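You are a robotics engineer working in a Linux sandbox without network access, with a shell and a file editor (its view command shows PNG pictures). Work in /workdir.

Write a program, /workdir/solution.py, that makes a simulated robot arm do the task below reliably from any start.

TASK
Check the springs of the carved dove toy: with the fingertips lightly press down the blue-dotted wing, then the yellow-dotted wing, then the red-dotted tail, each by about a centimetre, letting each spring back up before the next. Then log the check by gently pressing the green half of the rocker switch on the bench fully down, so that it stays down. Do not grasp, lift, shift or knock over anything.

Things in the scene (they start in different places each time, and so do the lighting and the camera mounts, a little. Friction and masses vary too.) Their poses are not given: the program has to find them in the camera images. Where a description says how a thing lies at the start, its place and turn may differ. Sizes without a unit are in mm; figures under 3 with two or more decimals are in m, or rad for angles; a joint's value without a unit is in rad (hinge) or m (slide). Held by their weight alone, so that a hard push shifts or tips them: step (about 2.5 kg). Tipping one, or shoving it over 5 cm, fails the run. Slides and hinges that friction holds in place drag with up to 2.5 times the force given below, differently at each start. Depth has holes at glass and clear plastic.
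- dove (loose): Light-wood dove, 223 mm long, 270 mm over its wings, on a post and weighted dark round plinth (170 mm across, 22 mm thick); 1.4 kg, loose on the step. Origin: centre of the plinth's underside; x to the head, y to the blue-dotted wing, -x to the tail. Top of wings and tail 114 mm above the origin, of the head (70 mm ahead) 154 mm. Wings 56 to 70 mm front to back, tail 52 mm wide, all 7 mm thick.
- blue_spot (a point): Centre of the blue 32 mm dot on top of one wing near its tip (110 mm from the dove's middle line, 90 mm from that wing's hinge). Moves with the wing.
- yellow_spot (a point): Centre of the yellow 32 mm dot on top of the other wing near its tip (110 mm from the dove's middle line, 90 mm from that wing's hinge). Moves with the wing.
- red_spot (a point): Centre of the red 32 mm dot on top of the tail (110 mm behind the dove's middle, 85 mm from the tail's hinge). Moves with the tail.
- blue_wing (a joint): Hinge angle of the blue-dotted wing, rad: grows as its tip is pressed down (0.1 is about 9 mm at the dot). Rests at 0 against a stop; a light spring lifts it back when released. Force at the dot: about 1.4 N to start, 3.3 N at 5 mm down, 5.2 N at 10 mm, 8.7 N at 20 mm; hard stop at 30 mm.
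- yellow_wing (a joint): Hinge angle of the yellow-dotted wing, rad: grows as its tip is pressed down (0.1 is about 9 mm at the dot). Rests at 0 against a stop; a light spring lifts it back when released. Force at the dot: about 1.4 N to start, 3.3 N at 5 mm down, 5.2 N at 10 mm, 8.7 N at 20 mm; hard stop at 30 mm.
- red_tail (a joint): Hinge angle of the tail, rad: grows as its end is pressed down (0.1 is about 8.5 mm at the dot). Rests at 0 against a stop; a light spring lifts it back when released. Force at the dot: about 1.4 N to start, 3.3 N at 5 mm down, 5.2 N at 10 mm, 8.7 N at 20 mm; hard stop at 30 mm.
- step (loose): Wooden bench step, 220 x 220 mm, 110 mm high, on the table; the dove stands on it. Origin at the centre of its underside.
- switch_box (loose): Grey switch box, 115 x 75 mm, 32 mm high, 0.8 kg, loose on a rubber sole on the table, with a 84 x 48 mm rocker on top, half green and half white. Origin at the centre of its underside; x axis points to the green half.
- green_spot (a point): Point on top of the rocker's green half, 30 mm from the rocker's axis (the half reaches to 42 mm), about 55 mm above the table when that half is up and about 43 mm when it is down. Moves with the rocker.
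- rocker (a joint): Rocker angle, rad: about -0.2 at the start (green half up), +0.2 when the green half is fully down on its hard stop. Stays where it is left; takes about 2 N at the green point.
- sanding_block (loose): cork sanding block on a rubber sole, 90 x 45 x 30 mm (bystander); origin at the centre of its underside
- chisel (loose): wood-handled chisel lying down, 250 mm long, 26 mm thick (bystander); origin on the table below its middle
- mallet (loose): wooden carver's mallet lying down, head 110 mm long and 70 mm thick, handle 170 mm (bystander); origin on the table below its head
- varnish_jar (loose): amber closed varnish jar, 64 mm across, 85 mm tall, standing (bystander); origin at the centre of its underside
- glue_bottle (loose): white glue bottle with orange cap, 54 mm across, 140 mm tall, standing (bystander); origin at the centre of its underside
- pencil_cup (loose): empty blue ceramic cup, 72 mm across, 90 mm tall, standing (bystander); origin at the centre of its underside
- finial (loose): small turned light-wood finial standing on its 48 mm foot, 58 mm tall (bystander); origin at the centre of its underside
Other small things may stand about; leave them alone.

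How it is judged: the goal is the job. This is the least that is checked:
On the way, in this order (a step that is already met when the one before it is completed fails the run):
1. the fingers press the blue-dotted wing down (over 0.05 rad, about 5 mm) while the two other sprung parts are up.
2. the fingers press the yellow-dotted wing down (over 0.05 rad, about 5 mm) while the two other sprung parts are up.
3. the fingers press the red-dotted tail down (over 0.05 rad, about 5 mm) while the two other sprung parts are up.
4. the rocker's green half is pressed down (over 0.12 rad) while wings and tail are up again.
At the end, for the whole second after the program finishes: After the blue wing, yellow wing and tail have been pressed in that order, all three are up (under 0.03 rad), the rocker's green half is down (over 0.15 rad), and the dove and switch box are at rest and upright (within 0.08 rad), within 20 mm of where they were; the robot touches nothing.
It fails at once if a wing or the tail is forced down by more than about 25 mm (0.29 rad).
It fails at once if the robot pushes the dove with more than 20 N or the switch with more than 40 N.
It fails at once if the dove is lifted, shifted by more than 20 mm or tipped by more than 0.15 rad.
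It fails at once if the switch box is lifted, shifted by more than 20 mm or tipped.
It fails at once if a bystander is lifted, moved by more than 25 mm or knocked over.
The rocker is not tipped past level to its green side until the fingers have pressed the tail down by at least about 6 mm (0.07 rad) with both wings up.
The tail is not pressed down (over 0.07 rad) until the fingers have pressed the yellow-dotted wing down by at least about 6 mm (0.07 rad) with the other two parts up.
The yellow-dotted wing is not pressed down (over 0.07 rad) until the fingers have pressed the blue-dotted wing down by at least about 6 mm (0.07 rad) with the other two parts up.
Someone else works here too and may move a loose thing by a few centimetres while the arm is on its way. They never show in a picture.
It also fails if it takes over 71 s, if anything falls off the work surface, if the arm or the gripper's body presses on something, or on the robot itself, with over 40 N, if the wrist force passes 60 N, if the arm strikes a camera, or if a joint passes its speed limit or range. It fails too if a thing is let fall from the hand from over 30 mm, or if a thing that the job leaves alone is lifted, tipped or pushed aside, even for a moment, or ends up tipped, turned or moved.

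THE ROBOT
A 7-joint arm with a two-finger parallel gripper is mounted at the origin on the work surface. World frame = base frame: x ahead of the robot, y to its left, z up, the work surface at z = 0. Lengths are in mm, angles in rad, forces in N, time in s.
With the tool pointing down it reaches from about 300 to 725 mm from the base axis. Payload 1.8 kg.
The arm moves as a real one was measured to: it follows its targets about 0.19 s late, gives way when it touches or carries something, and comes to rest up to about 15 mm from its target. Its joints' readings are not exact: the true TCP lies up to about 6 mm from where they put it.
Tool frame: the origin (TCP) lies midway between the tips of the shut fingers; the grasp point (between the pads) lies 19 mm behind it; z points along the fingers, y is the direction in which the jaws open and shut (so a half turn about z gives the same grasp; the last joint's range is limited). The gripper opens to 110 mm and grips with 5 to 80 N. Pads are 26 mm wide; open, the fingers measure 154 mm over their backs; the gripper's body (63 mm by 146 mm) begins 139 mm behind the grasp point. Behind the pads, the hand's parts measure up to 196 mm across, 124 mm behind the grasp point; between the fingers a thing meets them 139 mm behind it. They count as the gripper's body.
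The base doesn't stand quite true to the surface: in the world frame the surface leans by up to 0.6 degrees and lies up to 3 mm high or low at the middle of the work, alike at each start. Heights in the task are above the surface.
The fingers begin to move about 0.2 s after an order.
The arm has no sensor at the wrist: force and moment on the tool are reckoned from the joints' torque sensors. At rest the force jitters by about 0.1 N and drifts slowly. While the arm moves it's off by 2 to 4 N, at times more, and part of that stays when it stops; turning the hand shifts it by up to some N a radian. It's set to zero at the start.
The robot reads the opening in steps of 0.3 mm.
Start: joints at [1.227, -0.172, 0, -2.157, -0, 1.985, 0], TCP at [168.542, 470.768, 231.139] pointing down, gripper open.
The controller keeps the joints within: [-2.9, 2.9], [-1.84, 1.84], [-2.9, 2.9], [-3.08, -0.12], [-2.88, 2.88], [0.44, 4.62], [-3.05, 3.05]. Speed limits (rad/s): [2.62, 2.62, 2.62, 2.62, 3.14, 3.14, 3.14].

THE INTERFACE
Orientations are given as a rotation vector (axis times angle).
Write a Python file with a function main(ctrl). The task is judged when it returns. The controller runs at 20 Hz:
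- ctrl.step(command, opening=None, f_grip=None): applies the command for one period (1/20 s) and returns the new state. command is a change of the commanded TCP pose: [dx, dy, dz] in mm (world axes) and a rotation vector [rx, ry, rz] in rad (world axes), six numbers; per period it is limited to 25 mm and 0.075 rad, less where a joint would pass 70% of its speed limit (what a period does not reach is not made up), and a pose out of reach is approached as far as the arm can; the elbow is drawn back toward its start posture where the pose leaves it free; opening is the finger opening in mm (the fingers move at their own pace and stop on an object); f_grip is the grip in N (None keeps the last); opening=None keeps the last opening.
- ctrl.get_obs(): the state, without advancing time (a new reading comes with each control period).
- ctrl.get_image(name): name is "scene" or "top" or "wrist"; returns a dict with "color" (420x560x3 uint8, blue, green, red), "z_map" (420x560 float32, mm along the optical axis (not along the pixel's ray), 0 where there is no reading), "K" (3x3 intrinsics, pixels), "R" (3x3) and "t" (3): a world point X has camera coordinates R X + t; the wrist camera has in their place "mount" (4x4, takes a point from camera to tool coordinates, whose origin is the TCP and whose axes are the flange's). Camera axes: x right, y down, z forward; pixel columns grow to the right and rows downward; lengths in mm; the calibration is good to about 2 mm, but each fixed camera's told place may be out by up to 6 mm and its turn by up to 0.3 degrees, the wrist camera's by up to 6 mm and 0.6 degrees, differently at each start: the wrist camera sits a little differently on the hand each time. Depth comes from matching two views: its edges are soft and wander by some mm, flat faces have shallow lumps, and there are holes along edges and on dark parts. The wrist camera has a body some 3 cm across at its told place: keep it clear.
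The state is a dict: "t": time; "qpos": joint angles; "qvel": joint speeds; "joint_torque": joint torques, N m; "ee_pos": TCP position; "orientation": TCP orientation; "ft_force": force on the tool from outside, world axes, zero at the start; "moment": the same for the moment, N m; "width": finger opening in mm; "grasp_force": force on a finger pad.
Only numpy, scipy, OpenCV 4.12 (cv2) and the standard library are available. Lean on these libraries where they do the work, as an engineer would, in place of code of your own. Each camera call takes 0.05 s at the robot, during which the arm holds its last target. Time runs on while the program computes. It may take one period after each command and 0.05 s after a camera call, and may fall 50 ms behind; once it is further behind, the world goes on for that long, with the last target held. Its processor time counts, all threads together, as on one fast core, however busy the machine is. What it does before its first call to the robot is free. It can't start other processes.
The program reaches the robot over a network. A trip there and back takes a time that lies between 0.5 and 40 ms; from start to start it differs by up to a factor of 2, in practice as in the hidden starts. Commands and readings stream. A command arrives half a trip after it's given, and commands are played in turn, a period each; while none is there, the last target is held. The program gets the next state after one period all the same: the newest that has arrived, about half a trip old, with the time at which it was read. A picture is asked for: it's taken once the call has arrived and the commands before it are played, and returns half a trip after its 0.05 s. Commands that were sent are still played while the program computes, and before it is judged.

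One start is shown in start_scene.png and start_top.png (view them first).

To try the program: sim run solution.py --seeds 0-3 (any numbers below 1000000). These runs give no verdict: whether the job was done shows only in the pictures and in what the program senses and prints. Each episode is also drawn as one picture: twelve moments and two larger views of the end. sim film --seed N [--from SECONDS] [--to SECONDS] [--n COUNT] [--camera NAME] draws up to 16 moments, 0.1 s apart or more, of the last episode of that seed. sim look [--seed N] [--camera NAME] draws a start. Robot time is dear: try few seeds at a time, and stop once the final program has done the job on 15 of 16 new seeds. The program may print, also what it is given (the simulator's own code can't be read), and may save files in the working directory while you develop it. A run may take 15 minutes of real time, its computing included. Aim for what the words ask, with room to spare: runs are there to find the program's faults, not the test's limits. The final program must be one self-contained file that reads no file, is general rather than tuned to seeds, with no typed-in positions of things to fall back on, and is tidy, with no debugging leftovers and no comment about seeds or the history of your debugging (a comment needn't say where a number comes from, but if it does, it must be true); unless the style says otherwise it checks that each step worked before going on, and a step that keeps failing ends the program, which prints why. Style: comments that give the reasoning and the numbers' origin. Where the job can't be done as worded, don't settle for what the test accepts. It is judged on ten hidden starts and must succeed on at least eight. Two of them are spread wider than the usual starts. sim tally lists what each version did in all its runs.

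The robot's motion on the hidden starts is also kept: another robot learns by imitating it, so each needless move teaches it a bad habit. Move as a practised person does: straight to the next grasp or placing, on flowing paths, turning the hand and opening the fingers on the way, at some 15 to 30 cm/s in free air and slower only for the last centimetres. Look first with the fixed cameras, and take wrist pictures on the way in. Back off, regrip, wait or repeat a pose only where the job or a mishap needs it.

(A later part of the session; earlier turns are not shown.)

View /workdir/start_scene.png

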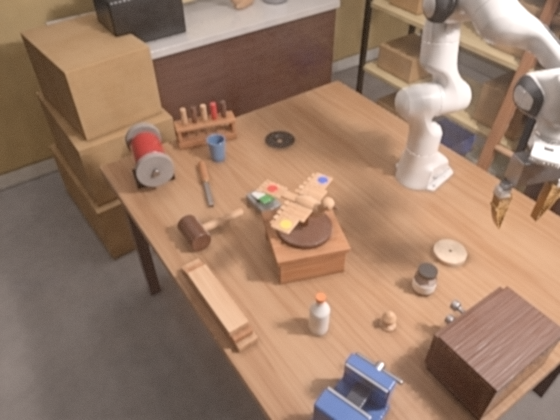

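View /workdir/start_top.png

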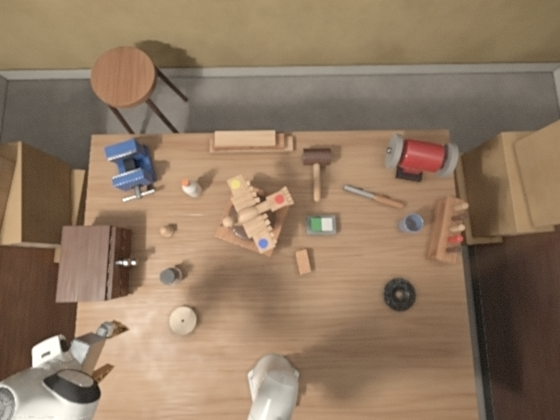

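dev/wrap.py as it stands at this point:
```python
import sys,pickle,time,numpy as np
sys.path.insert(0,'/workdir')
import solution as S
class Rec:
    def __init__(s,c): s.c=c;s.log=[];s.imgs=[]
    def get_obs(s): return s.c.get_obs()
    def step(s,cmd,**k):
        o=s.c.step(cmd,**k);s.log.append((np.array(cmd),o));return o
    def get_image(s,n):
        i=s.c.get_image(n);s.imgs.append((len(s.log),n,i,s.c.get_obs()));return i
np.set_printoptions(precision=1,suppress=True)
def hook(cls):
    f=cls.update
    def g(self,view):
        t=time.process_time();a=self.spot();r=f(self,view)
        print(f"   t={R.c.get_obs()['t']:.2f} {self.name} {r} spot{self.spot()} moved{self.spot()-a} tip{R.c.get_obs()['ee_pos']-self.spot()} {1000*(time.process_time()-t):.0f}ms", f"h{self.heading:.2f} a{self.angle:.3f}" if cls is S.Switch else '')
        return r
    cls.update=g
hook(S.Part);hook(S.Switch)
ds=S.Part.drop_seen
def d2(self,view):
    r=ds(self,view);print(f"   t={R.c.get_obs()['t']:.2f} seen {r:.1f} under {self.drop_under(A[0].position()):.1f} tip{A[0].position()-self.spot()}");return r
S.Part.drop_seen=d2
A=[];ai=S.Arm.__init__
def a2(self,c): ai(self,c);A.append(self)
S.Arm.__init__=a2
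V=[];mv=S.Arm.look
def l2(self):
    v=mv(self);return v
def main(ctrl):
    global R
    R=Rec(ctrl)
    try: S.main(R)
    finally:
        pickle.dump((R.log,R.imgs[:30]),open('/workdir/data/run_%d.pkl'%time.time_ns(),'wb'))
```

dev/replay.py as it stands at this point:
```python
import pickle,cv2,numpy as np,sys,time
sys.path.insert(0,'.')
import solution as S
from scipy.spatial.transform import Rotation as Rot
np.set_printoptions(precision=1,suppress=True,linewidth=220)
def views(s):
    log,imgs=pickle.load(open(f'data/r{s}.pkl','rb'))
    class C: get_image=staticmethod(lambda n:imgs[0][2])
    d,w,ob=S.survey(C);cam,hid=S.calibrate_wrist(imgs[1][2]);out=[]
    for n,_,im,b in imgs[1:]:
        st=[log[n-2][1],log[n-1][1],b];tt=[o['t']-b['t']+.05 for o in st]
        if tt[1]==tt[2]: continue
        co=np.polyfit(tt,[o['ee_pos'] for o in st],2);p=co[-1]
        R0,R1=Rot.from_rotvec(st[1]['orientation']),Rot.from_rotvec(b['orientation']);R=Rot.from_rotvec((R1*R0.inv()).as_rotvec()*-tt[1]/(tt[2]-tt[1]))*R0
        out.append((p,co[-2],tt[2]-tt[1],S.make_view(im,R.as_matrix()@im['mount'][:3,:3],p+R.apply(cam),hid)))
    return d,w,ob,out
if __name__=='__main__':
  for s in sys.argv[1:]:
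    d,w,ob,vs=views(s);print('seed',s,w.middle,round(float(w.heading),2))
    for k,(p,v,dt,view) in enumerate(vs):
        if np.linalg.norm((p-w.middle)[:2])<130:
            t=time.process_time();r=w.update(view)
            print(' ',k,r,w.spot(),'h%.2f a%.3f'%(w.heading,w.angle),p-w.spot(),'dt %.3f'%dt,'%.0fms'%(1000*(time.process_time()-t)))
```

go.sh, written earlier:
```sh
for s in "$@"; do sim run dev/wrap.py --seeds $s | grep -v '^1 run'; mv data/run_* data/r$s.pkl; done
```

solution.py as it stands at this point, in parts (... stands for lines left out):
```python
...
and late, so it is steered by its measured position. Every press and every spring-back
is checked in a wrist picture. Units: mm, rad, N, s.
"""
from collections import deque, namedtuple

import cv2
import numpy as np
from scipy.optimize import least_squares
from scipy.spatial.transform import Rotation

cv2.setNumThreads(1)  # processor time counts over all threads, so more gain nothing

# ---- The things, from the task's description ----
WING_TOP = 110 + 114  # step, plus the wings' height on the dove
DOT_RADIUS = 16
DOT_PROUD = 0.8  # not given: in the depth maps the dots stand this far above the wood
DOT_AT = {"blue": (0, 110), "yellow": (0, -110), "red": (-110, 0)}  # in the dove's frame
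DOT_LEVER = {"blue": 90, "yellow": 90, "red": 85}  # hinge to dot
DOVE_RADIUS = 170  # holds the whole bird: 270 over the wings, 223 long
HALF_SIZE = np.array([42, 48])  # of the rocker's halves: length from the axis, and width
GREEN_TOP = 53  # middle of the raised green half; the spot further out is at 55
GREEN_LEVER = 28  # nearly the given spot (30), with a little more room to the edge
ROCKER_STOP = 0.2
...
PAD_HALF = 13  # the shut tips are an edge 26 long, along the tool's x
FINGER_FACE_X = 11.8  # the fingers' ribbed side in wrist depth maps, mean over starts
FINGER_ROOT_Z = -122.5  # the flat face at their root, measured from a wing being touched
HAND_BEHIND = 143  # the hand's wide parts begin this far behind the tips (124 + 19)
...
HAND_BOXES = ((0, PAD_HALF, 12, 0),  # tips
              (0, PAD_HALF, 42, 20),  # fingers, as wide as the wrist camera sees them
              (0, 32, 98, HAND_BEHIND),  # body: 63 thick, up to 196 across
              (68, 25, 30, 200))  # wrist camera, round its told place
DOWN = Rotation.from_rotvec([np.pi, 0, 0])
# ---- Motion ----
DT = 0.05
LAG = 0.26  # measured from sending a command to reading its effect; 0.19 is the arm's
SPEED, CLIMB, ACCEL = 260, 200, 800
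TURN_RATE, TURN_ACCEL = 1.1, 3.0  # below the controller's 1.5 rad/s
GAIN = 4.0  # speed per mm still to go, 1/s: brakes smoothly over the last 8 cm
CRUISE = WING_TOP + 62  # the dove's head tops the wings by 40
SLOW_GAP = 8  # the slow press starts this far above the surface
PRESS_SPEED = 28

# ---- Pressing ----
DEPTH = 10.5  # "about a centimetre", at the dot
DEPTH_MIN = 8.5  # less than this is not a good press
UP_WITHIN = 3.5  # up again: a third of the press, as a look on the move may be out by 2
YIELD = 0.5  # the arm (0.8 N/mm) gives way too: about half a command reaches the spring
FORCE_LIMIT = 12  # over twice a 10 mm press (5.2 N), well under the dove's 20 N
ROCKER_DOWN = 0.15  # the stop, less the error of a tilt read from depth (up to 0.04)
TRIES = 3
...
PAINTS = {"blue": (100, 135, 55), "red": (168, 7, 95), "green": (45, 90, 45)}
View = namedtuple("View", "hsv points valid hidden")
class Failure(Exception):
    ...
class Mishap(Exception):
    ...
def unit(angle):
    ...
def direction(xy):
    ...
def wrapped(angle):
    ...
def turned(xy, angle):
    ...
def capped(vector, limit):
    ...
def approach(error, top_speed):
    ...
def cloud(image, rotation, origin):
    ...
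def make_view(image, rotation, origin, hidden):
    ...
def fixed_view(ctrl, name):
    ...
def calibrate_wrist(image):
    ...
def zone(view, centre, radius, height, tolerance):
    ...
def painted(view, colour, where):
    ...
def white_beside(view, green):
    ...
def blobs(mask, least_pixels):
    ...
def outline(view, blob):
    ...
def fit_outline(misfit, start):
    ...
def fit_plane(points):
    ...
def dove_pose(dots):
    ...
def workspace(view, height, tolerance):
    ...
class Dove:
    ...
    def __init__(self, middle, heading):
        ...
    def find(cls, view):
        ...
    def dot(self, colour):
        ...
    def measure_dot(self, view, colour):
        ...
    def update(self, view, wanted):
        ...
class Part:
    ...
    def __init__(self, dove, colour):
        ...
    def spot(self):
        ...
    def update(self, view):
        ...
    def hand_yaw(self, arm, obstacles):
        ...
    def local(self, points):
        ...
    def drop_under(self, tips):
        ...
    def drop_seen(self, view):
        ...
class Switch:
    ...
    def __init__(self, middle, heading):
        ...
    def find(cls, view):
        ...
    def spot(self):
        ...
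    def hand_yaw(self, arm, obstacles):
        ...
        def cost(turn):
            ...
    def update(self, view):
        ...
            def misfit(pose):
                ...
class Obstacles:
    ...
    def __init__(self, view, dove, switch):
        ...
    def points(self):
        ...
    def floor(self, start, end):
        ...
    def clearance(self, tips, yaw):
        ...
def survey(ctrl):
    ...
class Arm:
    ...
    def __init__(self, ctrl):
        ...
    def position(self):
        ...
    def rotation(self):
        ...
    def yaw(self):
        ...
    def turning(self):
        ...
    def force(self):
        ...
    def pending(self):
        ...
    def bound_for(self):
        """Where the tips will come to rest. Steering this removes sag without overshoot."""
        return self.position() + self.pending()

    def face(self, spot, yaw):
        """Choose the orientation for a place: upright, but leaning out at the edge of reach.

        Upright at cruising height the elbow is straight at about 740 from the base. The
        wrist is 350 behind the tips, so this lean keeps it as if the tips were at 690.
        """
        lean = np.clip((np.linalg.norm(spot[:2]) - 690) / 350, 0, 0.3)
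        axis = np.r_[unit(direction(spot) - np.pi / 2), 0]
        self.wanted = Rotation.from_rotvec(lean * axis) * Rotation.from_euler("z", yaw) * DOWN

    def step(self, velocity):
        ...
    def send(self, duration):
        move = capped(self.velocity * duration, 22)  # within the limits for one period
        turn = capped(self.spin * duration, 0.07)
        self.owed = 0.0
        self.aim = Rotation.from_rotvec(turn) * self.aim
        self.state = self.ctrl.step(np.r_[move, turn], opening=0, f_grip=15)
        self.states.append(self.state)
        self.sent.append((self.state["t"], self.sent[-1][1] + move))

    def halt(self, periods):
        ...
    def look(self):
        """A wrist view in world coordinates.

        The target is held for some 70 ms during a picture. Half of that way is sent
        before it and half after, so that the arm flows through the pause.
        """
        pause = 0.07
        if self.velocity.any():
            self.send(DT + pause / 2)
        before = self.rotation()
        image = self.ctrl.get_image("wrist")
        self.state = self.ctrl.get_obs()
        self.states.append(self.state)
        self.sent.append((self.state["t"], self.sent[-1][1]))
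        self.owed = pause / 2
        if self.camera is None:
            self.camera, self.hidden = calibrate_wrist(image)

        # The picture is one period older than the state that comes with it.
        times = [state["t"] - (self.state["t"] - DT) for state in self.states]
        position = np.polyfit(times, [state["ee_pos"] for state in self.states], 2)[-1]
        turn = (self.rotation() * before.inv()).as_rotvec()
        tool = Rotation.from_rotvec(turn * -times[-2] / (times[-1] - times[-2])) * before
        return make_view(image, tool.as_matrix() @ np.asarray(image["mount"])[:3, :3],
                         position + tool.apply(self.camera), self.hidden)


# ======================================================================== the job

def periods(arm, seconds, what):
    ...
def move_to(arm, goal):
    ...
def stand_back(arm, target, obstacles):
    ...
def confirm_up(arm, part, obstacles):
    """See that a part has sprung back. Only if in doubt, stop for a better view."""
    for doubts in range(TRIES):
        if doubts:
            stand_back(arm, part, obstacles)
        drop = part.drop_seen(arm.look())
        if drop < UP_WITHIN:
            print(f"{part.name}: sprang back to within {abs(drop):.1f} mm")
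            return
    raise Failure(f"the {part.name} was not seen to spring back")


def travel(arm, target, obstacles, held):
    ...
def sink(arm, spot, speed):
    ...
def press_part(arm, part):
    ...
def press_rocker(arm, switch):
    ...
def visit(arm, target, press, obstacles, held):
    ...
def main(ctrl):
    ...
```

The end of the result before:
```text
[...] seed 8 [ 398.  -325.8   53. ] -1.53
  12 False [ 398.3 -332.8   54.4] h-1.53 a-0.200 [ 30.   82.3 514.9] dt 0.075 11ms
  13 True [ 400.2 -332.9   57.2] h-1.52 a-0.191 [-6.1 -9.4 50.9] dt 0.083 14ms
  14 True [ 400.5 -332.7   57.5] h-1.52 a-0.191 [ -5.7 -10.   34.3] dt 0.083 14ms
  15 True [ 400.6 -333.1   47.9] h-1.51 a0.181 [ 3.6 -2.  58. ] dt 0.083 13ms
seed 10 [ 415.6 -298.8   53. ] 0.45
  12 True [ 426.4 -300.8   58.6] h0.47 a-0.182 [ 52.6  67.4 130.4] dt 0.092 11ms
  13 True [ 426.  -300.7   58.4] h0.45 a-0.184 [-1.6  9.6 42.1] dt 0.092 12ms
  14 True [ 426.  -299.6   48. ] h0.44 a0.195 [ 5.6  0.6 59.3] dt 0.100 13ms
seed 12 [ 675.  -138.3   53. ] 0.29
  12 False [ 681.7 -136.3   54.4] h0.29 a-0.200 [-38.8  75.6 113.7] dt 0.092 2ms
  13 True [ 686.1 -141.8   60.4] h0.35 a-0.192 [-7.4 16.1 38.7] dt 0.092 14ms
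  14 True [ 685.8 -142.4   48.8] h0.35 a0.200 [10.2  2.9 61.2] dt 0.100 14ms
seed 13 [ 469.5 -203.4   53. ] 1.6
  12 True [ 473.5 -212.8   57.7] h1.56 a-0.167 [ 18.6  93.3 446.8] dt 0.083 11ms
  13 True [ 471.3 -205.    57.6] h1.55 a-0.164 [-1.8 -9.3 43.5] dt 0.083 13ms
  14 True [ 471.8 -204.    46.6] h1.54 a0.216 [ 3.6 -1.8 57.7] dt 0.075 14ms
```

```bash
cd /workdir; python3 - <<'E'
s=open('solution.py').read()
def rep(a,b):
    global s
    assert s.count(a)==1,a
    s=s.replace(a,b)
rep('''        self.state = self.ctrl.step(np.r_[move, turn], opening=0, f_grip=15)
        self.states.append(self.state)
        self.sent.append((self.state["t"], self.sent[-1][1] + move))
''','''        self.note(self.ctrl.step(np.r_[move, turn], opening=0, f_grip=15), move)

    def note(self, state, move):
        if state["t"] > self.state["t"]:  # the network may deliver a reading twice
            self.states.append(state)
        self.state = state
        self.sent.append((state["t"], self.sent[-1][1] + move))
''')
rep('''        before = self.rotation()
        image = self.ctrl.get_image("wrist")
        self.state = self.ctrl.get_obs()
        self.states.append(self.state)
        self.sent.append((self.state["t"], self.sent[-1][1]))
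''','''        image = self.ctrl.get_image("wrist")
        self.note(self.ctrl.get_obs(), np.zeros(3))
''')
rep('''        # The picture is one period older than the state that comes with it.
        times = [state["t"] - (self.state["t"] - DT) for state in self.states]
        position = np.polyfit(times, [state["ee_pos"] for state in self.states], 2)[-1]
        turn = (self.rotation() * before.inv()).as_rotvec()
        tool = Rotation.from_rotvec(turn * -times[-2] / (times[-1] - times[-2])) * before
''','''        # The picture is one period older than the state that comes with it.
        times = [state["t"] for state in self.states]
        taken = max(times[-1] - DT, times[0])
        position = CubicSpline(times, [state["ee_pos"] for state in self.states])(taken)
        rotations = Rotation.from_rotvec([state["orientation"] for state in self.states])
        tool = Slerp(times, rotations)(taken)
''')
rep('''from scipy.optimize import least_squares
from scipy.spatial.transform import Rotation
''','''from scipy.interpolate import CubicSpline
from scipy.optimize import least_squares
from scipy.spatial.transform import Rotation, Slerp
''')
rep('''    for doubts in range(TRIES):
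        if doubts:
            stand_back(arm, part, obstacles)
        drop = part.drop_seen(arm.look())
        if drop < UP_WITHIN:
            print(f"{part.name}: sprang back to within {abs(drop):.1f} mm")
            return
''','''    rest = part.dove.top
    for doubts in range(TRIES):
        if doubts:
            stand_back(arm, part, obstacles)
        view = arm.look()
        if doubts:  # the dove may have been moved, but its height is still the yardstick
            part.update(view)
            part.dove.top = rest
        drop = part.drop_seen(view)
        if drop < UP_WITHIN:
            print(f"{part.name}: sprang back to within {abs(drop):.1f} mm")
            return
''')
rep('''        lean = np.clip((np.linalg.norm(spot[:2]) - 690) / 350, 0, 0.3)''','''        lean = np.clip((np.linalg.norm(spot[:2]) - EASY_REACH) / 350, 0, 0.3)''')
rep('''        Upright at cruising height the elbow is straight at about 740 from the base. The
        wrist is 350 behind the tips, so this lean keeps it as if the tips were at 690.
''','''        The flange is 350 behind the tips, so this lean keeps it within EASY_REACH.
''')
rep('''SLOW_GAP =''','''EASY_REACH = 690  # at that height, with the hand upright, the elbow is straight at 740
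SLOW_GAP =''')
open('solution.py','w').write(s)
E
cat > dev/inject.py <<'E'
import sys;sys.path[:0]=['/workdir','/workdir/dev']
import wrap,numpy as np,solution as S
S.EASY_REACH=630
# falsify the belief right after the early look, as if the thing had been moved then
def late(cls,get,shifts):
    f=cls.update;n={}
    def g(self,view):
        r=f(self,view);n[self.name]=n.get(self.name,0)+1
        if n[self.name]==1 and self.name in shifts:
            o=get(self);d=shifts[self.name];o.middle=o.middle+np.r_[d[:2],0][:len(o.middle)];o.heading+=d[2];print('   INJECT',self.name,d)
        return r
    cls.update=g
late(S.Part,lambda p:p.dove,{'blue wing':(40,15,.15),'red tail':(-15,-40,-.1)})
late(S.Switch,lambda p:p,{'switch':(45,10,.3)})
main=wrap.main
E
sh dev/go.sh 3; sim run dev/inject.py --seeds 8; mv data/run_* data/r1008.pkl; python3 dev/plot.py 1008
cat > dev/a9.py <<'E'
import sys;sys.path[:0]=['.','dev']
from replay import *
for s in sys.argv[1:]:
    d,w,ob,vs=views(s);o=[]
    for k,(p,v,dt,view) in enumerate(vs[:12]):
        if k%4<2: d.update(view,'yellow')
        c=d.dot('yellow');m=S.zone(view,c,8,d.top,15);n=S.zone(view,c,110,d.top,15)
        if m.sum()>60 and k in(1,4,5,8,9):
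            wood=n&~S.zone(view,c,20,d.top,15)&~S.zone(view,d.dot('red'),20,d.top,15)&~S.zone(view,d.dot('blue'),20,d.top,15)
            o.append(f"med{np.median(view.hsv[n,0]):.0f} p95 {np.percentile(view.hsv[wood,0],95):.0f} y{np.median(view.hsv[m],0).astype(int)}")
    print(s,' | '.join(o))
E
python3 dev/a9.py 0 1 3 6 8 10 12 13
```

View /workdir/pics/a.png

```text
seed 3: ran (18.49 s)
  peaks (forces smoothed over 0.04 s; joint_speed as a share of its limit): {'wrist_N': 7.96, 'joint_speed': 0.43}
  printed:
       t=2.70 blue wing True spot[591.8 -27.3 229.3] moved[4.9 1.2 5.3] tip[-57.   50.6  63.4] 20ms 
       t=3.23 blue wing True spot[588.3 -26.9 228.2] moved[-3.5  0.4 -1.1] tip[-9.7  8.8 39.3] 19ms 
       t=4.86 seen 10.7 under 10.8 tip[  2.    2.  -10.8]
    blue wing: pressed 10.7 mm with 7.0 N
       t=5.44 seen -1.2 under -20.2 tip[ 1.1 14.  18. ]
    blue wing: sprang back to within 1.2 mm
       t=6.12 yellow wing True spot[440.6 137.6 229.4] moved[1.6 3.  1.2] tip[ 48.2 -44.4  56.5] 15ms 
       t=6.61 yellow wing True spot[442.7 137.7 229.1] moved[ 2.2  0.  -0.3] tip[ -3.7 -15.2  39.1] 23ms 
       t=8.14 seen 10.9 under 10.4 tip[ -0.4  -2.3 -10.2]
    yellow wing: pressed 10.9 mm with 5.1 N
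       t=8.72 seen 2.7 under -20.9 tip[13.9  1.2 18.9]
    yellow wing: sprang back to within 2.7 mm
       t=9.10 red tail True spot[600.1 130.5 229. ] moved[ 1.9 -0.7 -0.1] tip[-77.1   7.8  55.8] 16ms 
       t=9.53 red tail True spot[598.4 129.6 227.7] moved[-1.7 -0.9 -1.4] tip[-10.5   1.9  37.8] 15ms 
       t=11.26 seen 10.1 under 10.0 tip[-1.3 -0.7 -9.9]
    red tail: pressed 10.1 mm with 6.1 N
       t=11.84 seen -0.6 under -9.6 tip[ 8.  -9.2  9.5]
    red tail: sprang back to within 0.6 mm
       t=13.53 switch True spot[ 556.2 -359.5   59. ] moved[ 2.8 -4.3  4.6] tip[ -7.5  75.8 103.5] 16ms h2.43 a-0.167
       t=14.15 switch True spot[ 555.9 -356.8   59.2] moved[-0.4  2.7  0.2] tip[ 0.3  9.8 40.8] 19ms h2.42 a-0.165
       t=17.18 switch True spot[ 555.3 -356.3   48.3] moved[ -0.6   0.5 -10.9] tip[ 8.7 -0.5 61.6] 19ms h2.41 a0.212
    switch: pressed with 8.1 N, green half stays down at 0.21 rad
    done: three springs checked and the check logged
seed 3 drawn, picture: /workdir/pics/film_29_3.png
seed 8: ran (25.43 s, 0.06 s of it while the program computed)
  peaks (forces smoothed over 0.04 s; joint_speed as a share of its limit): {'wrist_N': 10.01, 'joint_speed': 0.4}
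  printed:
       t=2.19 blue wing True spot[658.2 280.8 230.6] moved[6.  2.3 6.6] tip[-76.2  22.6  55.7] 13ms 
       INJECT blue wing (40, 15, 0.15)
       t=2.98 blue wing False spot[686.8 307.7 230.6] moved[0. 0. 0.] tip[-13.8  -1.1  33.3] 11ms 
       t=3.16 blue wing False spot[686.8 307.7 230.6] moved[0. 0. 0.] tip[-6.6 -0.7 22.1] 5ms 
    mishap: the wrist camera does not show the blue wing
       t=5.34 blue wing True spot[655.6 279.8 229.7] moved[-31.2 -27.8  -0.9] tip[-17.5  10.9  62.3] 13ms 
       t=5.42 blue wing True spot[655.7 280.  229.7] moved[ 0.1  0.1 -0.1] tip[-17.8  10.7  61.8] 11ms 
       t=5.94 blue wing True spot[655.7 279.8 229.5] moved[-0.1 -0.2 -0.2] tip[-14.2  -1.3  37.5] 12ms 
       t=7.67 seen 12.3 under 10.2 tip[  1.1   1.5 -10.4]
    blue wing: pressed 12.3 mm with 9.0 N
       t=8.25 seen -0.4 under -18.5 tip[-9.5 -6.8 16.2]
    blue wing: sprang back to within 0.4 mm
       t=8.98 yellow wing True spot[485.9 135.8 228.1] moved[-22.7  19.7  -1.4] tip[78.4 27.3 59.7] 16ms 
       t=9.57 yellow wing True spot[487.2 138.5 226.9] moved[ 1.3  2.6 -1.2] tip[ 1.3 -4.6 39.6] 14ms 
       t=11.14 seen 10.6 under 10.8 tip[ -2.   -0.4 -11. ]
    yellow wing: pressed 10.6 mm with 5.1 N
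       t=11.72 seen -1.1 under -17.9 tip[ 3.8  8.9 16.2]
    yellow wing: sprang back to within 1.1 mm
       t=12.09 red tail True spot[501.9 294.9 226.7] moved[ 1.1  1.4 -0.2] tip[ -8.  -79.8  55.1] 17ms 
       INJECT red tail (-15, -40, -0.1)
       t=12.78 red tail True spot[502.5 294.1 227.2] moved[ 6.8 32.6  0.5] tip[ -2.7 -20.7  38.3] 22ms 
       t=13.31 red tail True spot[502.1 295.5 227.4] moved[-0.4  1.5  0.2] tip[ -7.3 -21.7  25.6] 18ms 
       t=14.89 seen 9.5 under 10.0 tip[ 1.  -0.6 -9.8]
    red tail: pressed 9.5 mm with 3.0 N
       t=15.47 seen -0.2 under -17.1 tip[ 7.9 -7.1 15. ]
    red tail: sprang back to within 0.2 mm
       t=17.69 switch False spot[ 398.3 -332.8   54.4] moved[0. 0. 0.] tip[  5.5  76.6 110.3] 24ms h-1.53 a-0.200
       INJECT switch (45, 10, 0.3)
       t=18.48 switch False spot[ 445.3 -322.4   54.4] moved[0. 0. 0.] tip[-6.9  3.8 38.7] 4ms h-1.23 a-0.200
       t=18.66 switch False spot[ 445.3 -322.4   54.4] moved[0. 0. 0.] tip[-4.2  1.7 22.2] 5ms h-1.23 a-0.200
    mishap: the wrist camera does not show the switch
       t=20.74 switch True spot[ 400.5 -333.3   58.6] moved[-44.8 -10.9   4.1] tip[-0.1 12.4 58.1] 18ms h-1.51 a-0.192
       t=20.82 switch True spot[ 400.6 -333.6   58.5] moved[ 0.1 -0.3 -0. ] tip[-0.2 13.1 58.1] 19ms h-1.51 a-0.191
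       t=21.29 switch True spot[ 400.2 -333.2   58.5] moved[-0.4  0.3 -0. ] tip[-6.5  8.8 43.1] 21ms h-1.52 a-0.192
       t=24.07 switch True spot[ 400.7 -332.8   47.7] moved[  0.5   0.4 -10.9] tip[ 0.9 -1.8 60.8] 22ms h-1.51 a0.183
    switch: pressed with 11.4 N, green half stays down at 0.18 rad
    done: three springs checked and the check logged
seed 8 drawn, picture: /workdir/pics/film_30_8.png
1 run
0 med13 p95 14 y[ 23 115 200]
1 med14 p95 15 y[ 23 111 179] | med14 p95 15 y[ 23 111 180] | med14 p95 15 y[ 24 111 186]
3 med14 p95 15 y[ 20 120 202] | med15 p95 15 y[ 20 123 182]
6 med13 p95 14 y[ 21 115 197] | med14 p95 14 y[ 21 112 200] | med14 p95 14 y[ 21 118 197]
8 med14 p95 14 y[ 24 112 206] | med14 p95 14 y[ 24 109 183] | med14 p95 14 y[ 24 109 192]
10 med15 p95 15 y[ 25 108 221] | med15 p95 15 y[ 25 110 223] | med15 p95 15 y[ 25 105 236] | med15 p95 15 y[ 25  99 237]
12 med14 p95 14 y[ 24 119 161] | med14 p95 14 y[ 24 109 176] | med14 p95 14 y[ 24 110 180]
13 med14 p95 15 y[ 22 118 194] | med14 p95 15 y[ 21 117 191] | med14 p95 15 y[ 21 119 190] | med15 p95 15 y[ 21 118 193]
```

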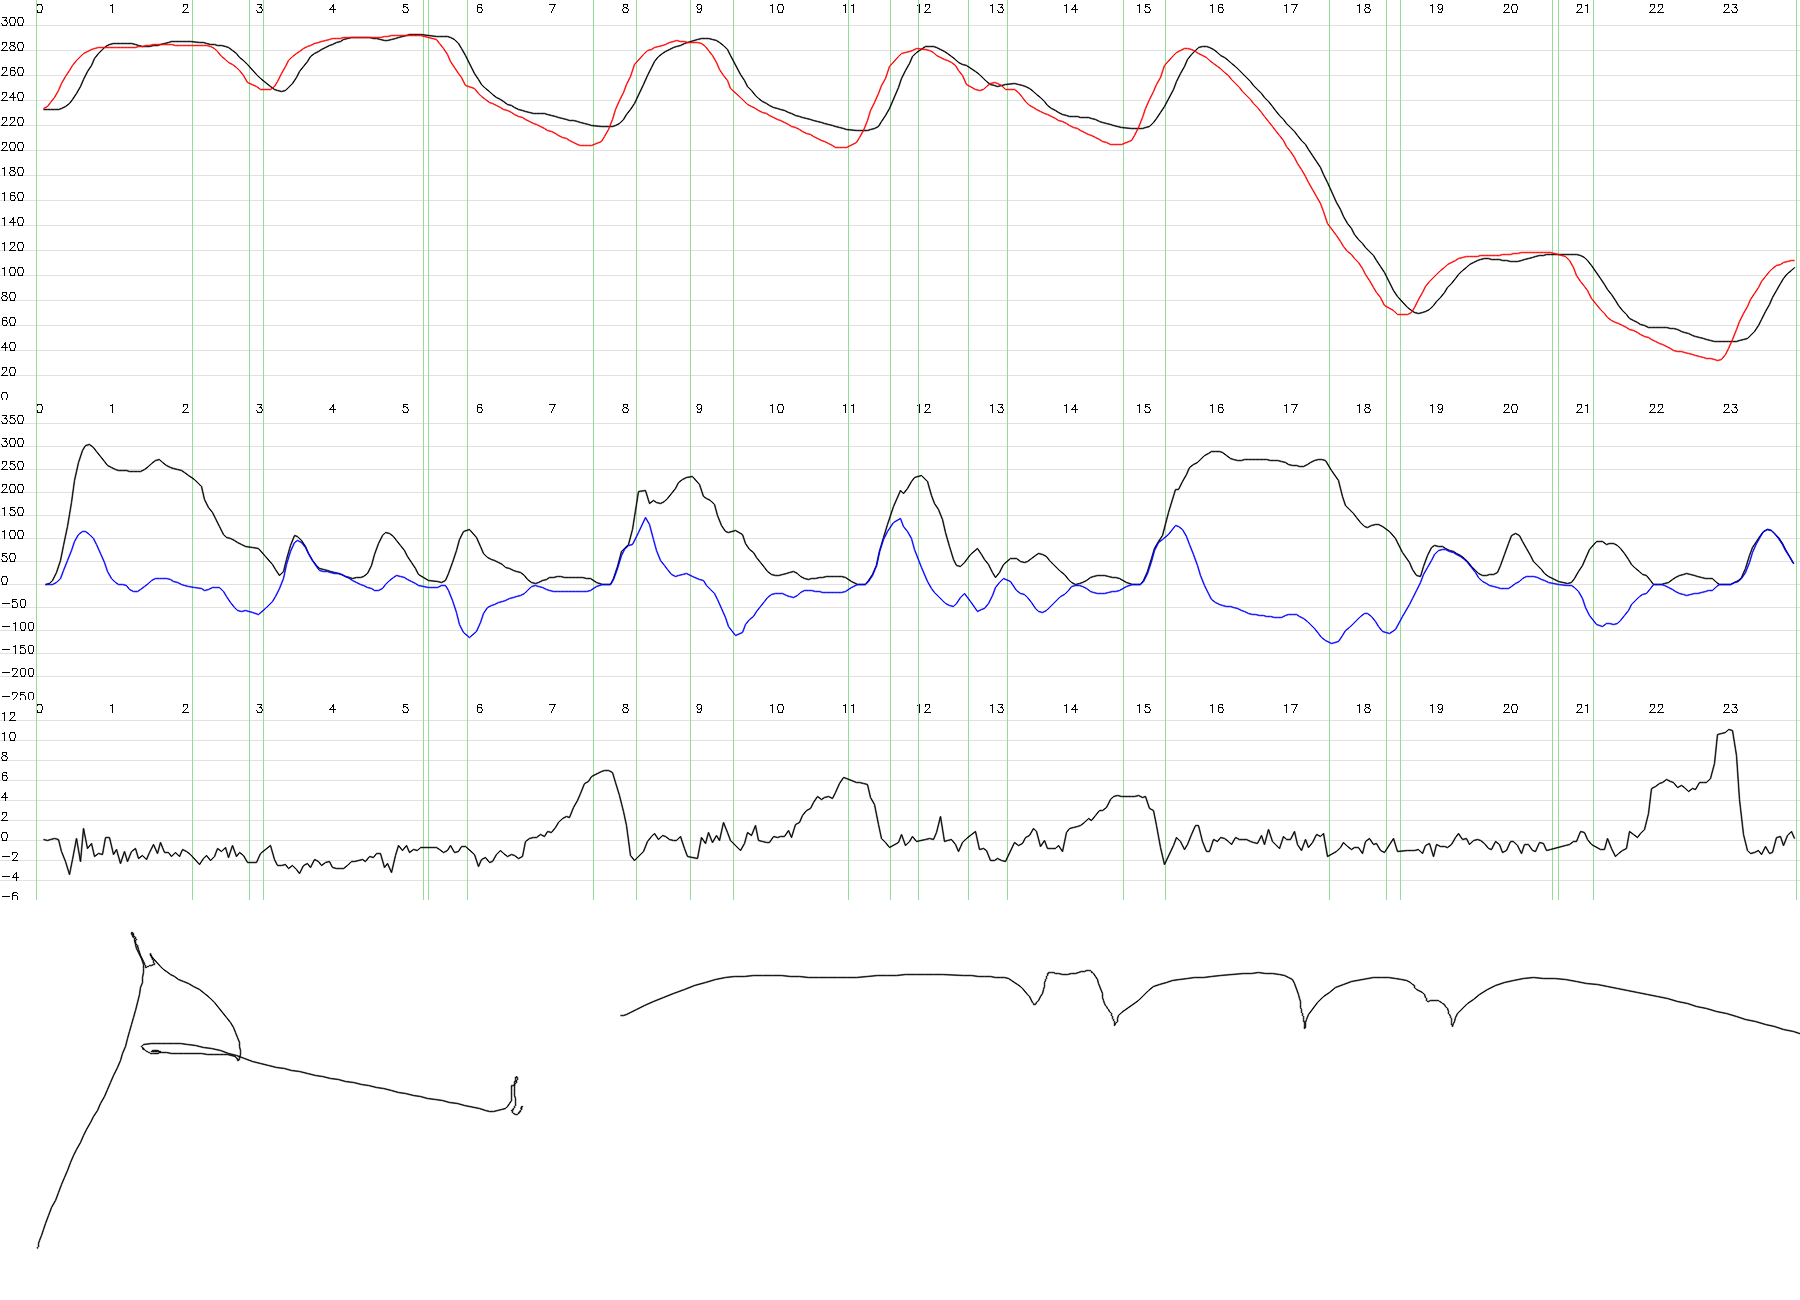

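```bash
cd /workdir; cat > dev/a10.py <<'E'
import sys;sys.path[:0]=['.','dev']
from replay import *
ims=[]
for s,k in(('6',4),('3',4),('13',5)):
    d,w,ob,vs=views(s)
    for j in range(k+1):
        if j%4<2:d.update(vs[j][3],'yellow')
    v=vs[k][3];m=S.zone(v,d.middle,170,d.top,40);p=v.points[m];l=S.turned(p[:,:2]-d.middle,-d.heading)
    c=np.zeros((600,600,3),np.uint8);col=cv2.applyColorMap(np.clip((p[:,2]-d.top+5)*28,0,255).astype(np.uint8)[:,None],cv2.COLORMAP_TURBO)[:,0]
    for q,cc in zip(l,col): cv2.circle(c,(int(300+2*q[0]),int(300-2*q[1])),1,cc.tolist(),-1)
    ims.append(c)
row2=[]
for s,k in(('3',4),('3',5)):
    v=views(s)[3][k][3];f=v.hsv[...,0].astype(float)*v.hsv[...,1];n=(abs(v.points[...,2]-228)<15)&v.valid
    row2.append(cv2.resize(cv2.applyColorMap(np.clip(f/np.median(f[n])*100*n,0,255).astype(np.uint8),cv2.COLORMAP_TURBO),(600,450)))
d,w,ob,vs=views('1008');k=[i for i,x in enumerate(vs) if np.linalg.norm((x[0]-w.middle)[:2])<130][0];v=vs[k][3]
near=S.zone(v,w.middle,150,48,22);g=S.blobs(S.painted(v,'green',near),100)[0];wh=S.white_beside(v,g&near)
im=cv2.cvtColor(v.hsv,cv2.COLOR_HSV2BGR);im[g]=(0,255,0);im[wh]=(255,0,255);row2.append(cv2.resize(im,(600,450)))
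cv2.imwrite('pics/a.png',np.vstack([np.hstack(ims),np.hstack(row2)]))
E
python3 dev/a10.py
```

View /workdir/pics/a.png

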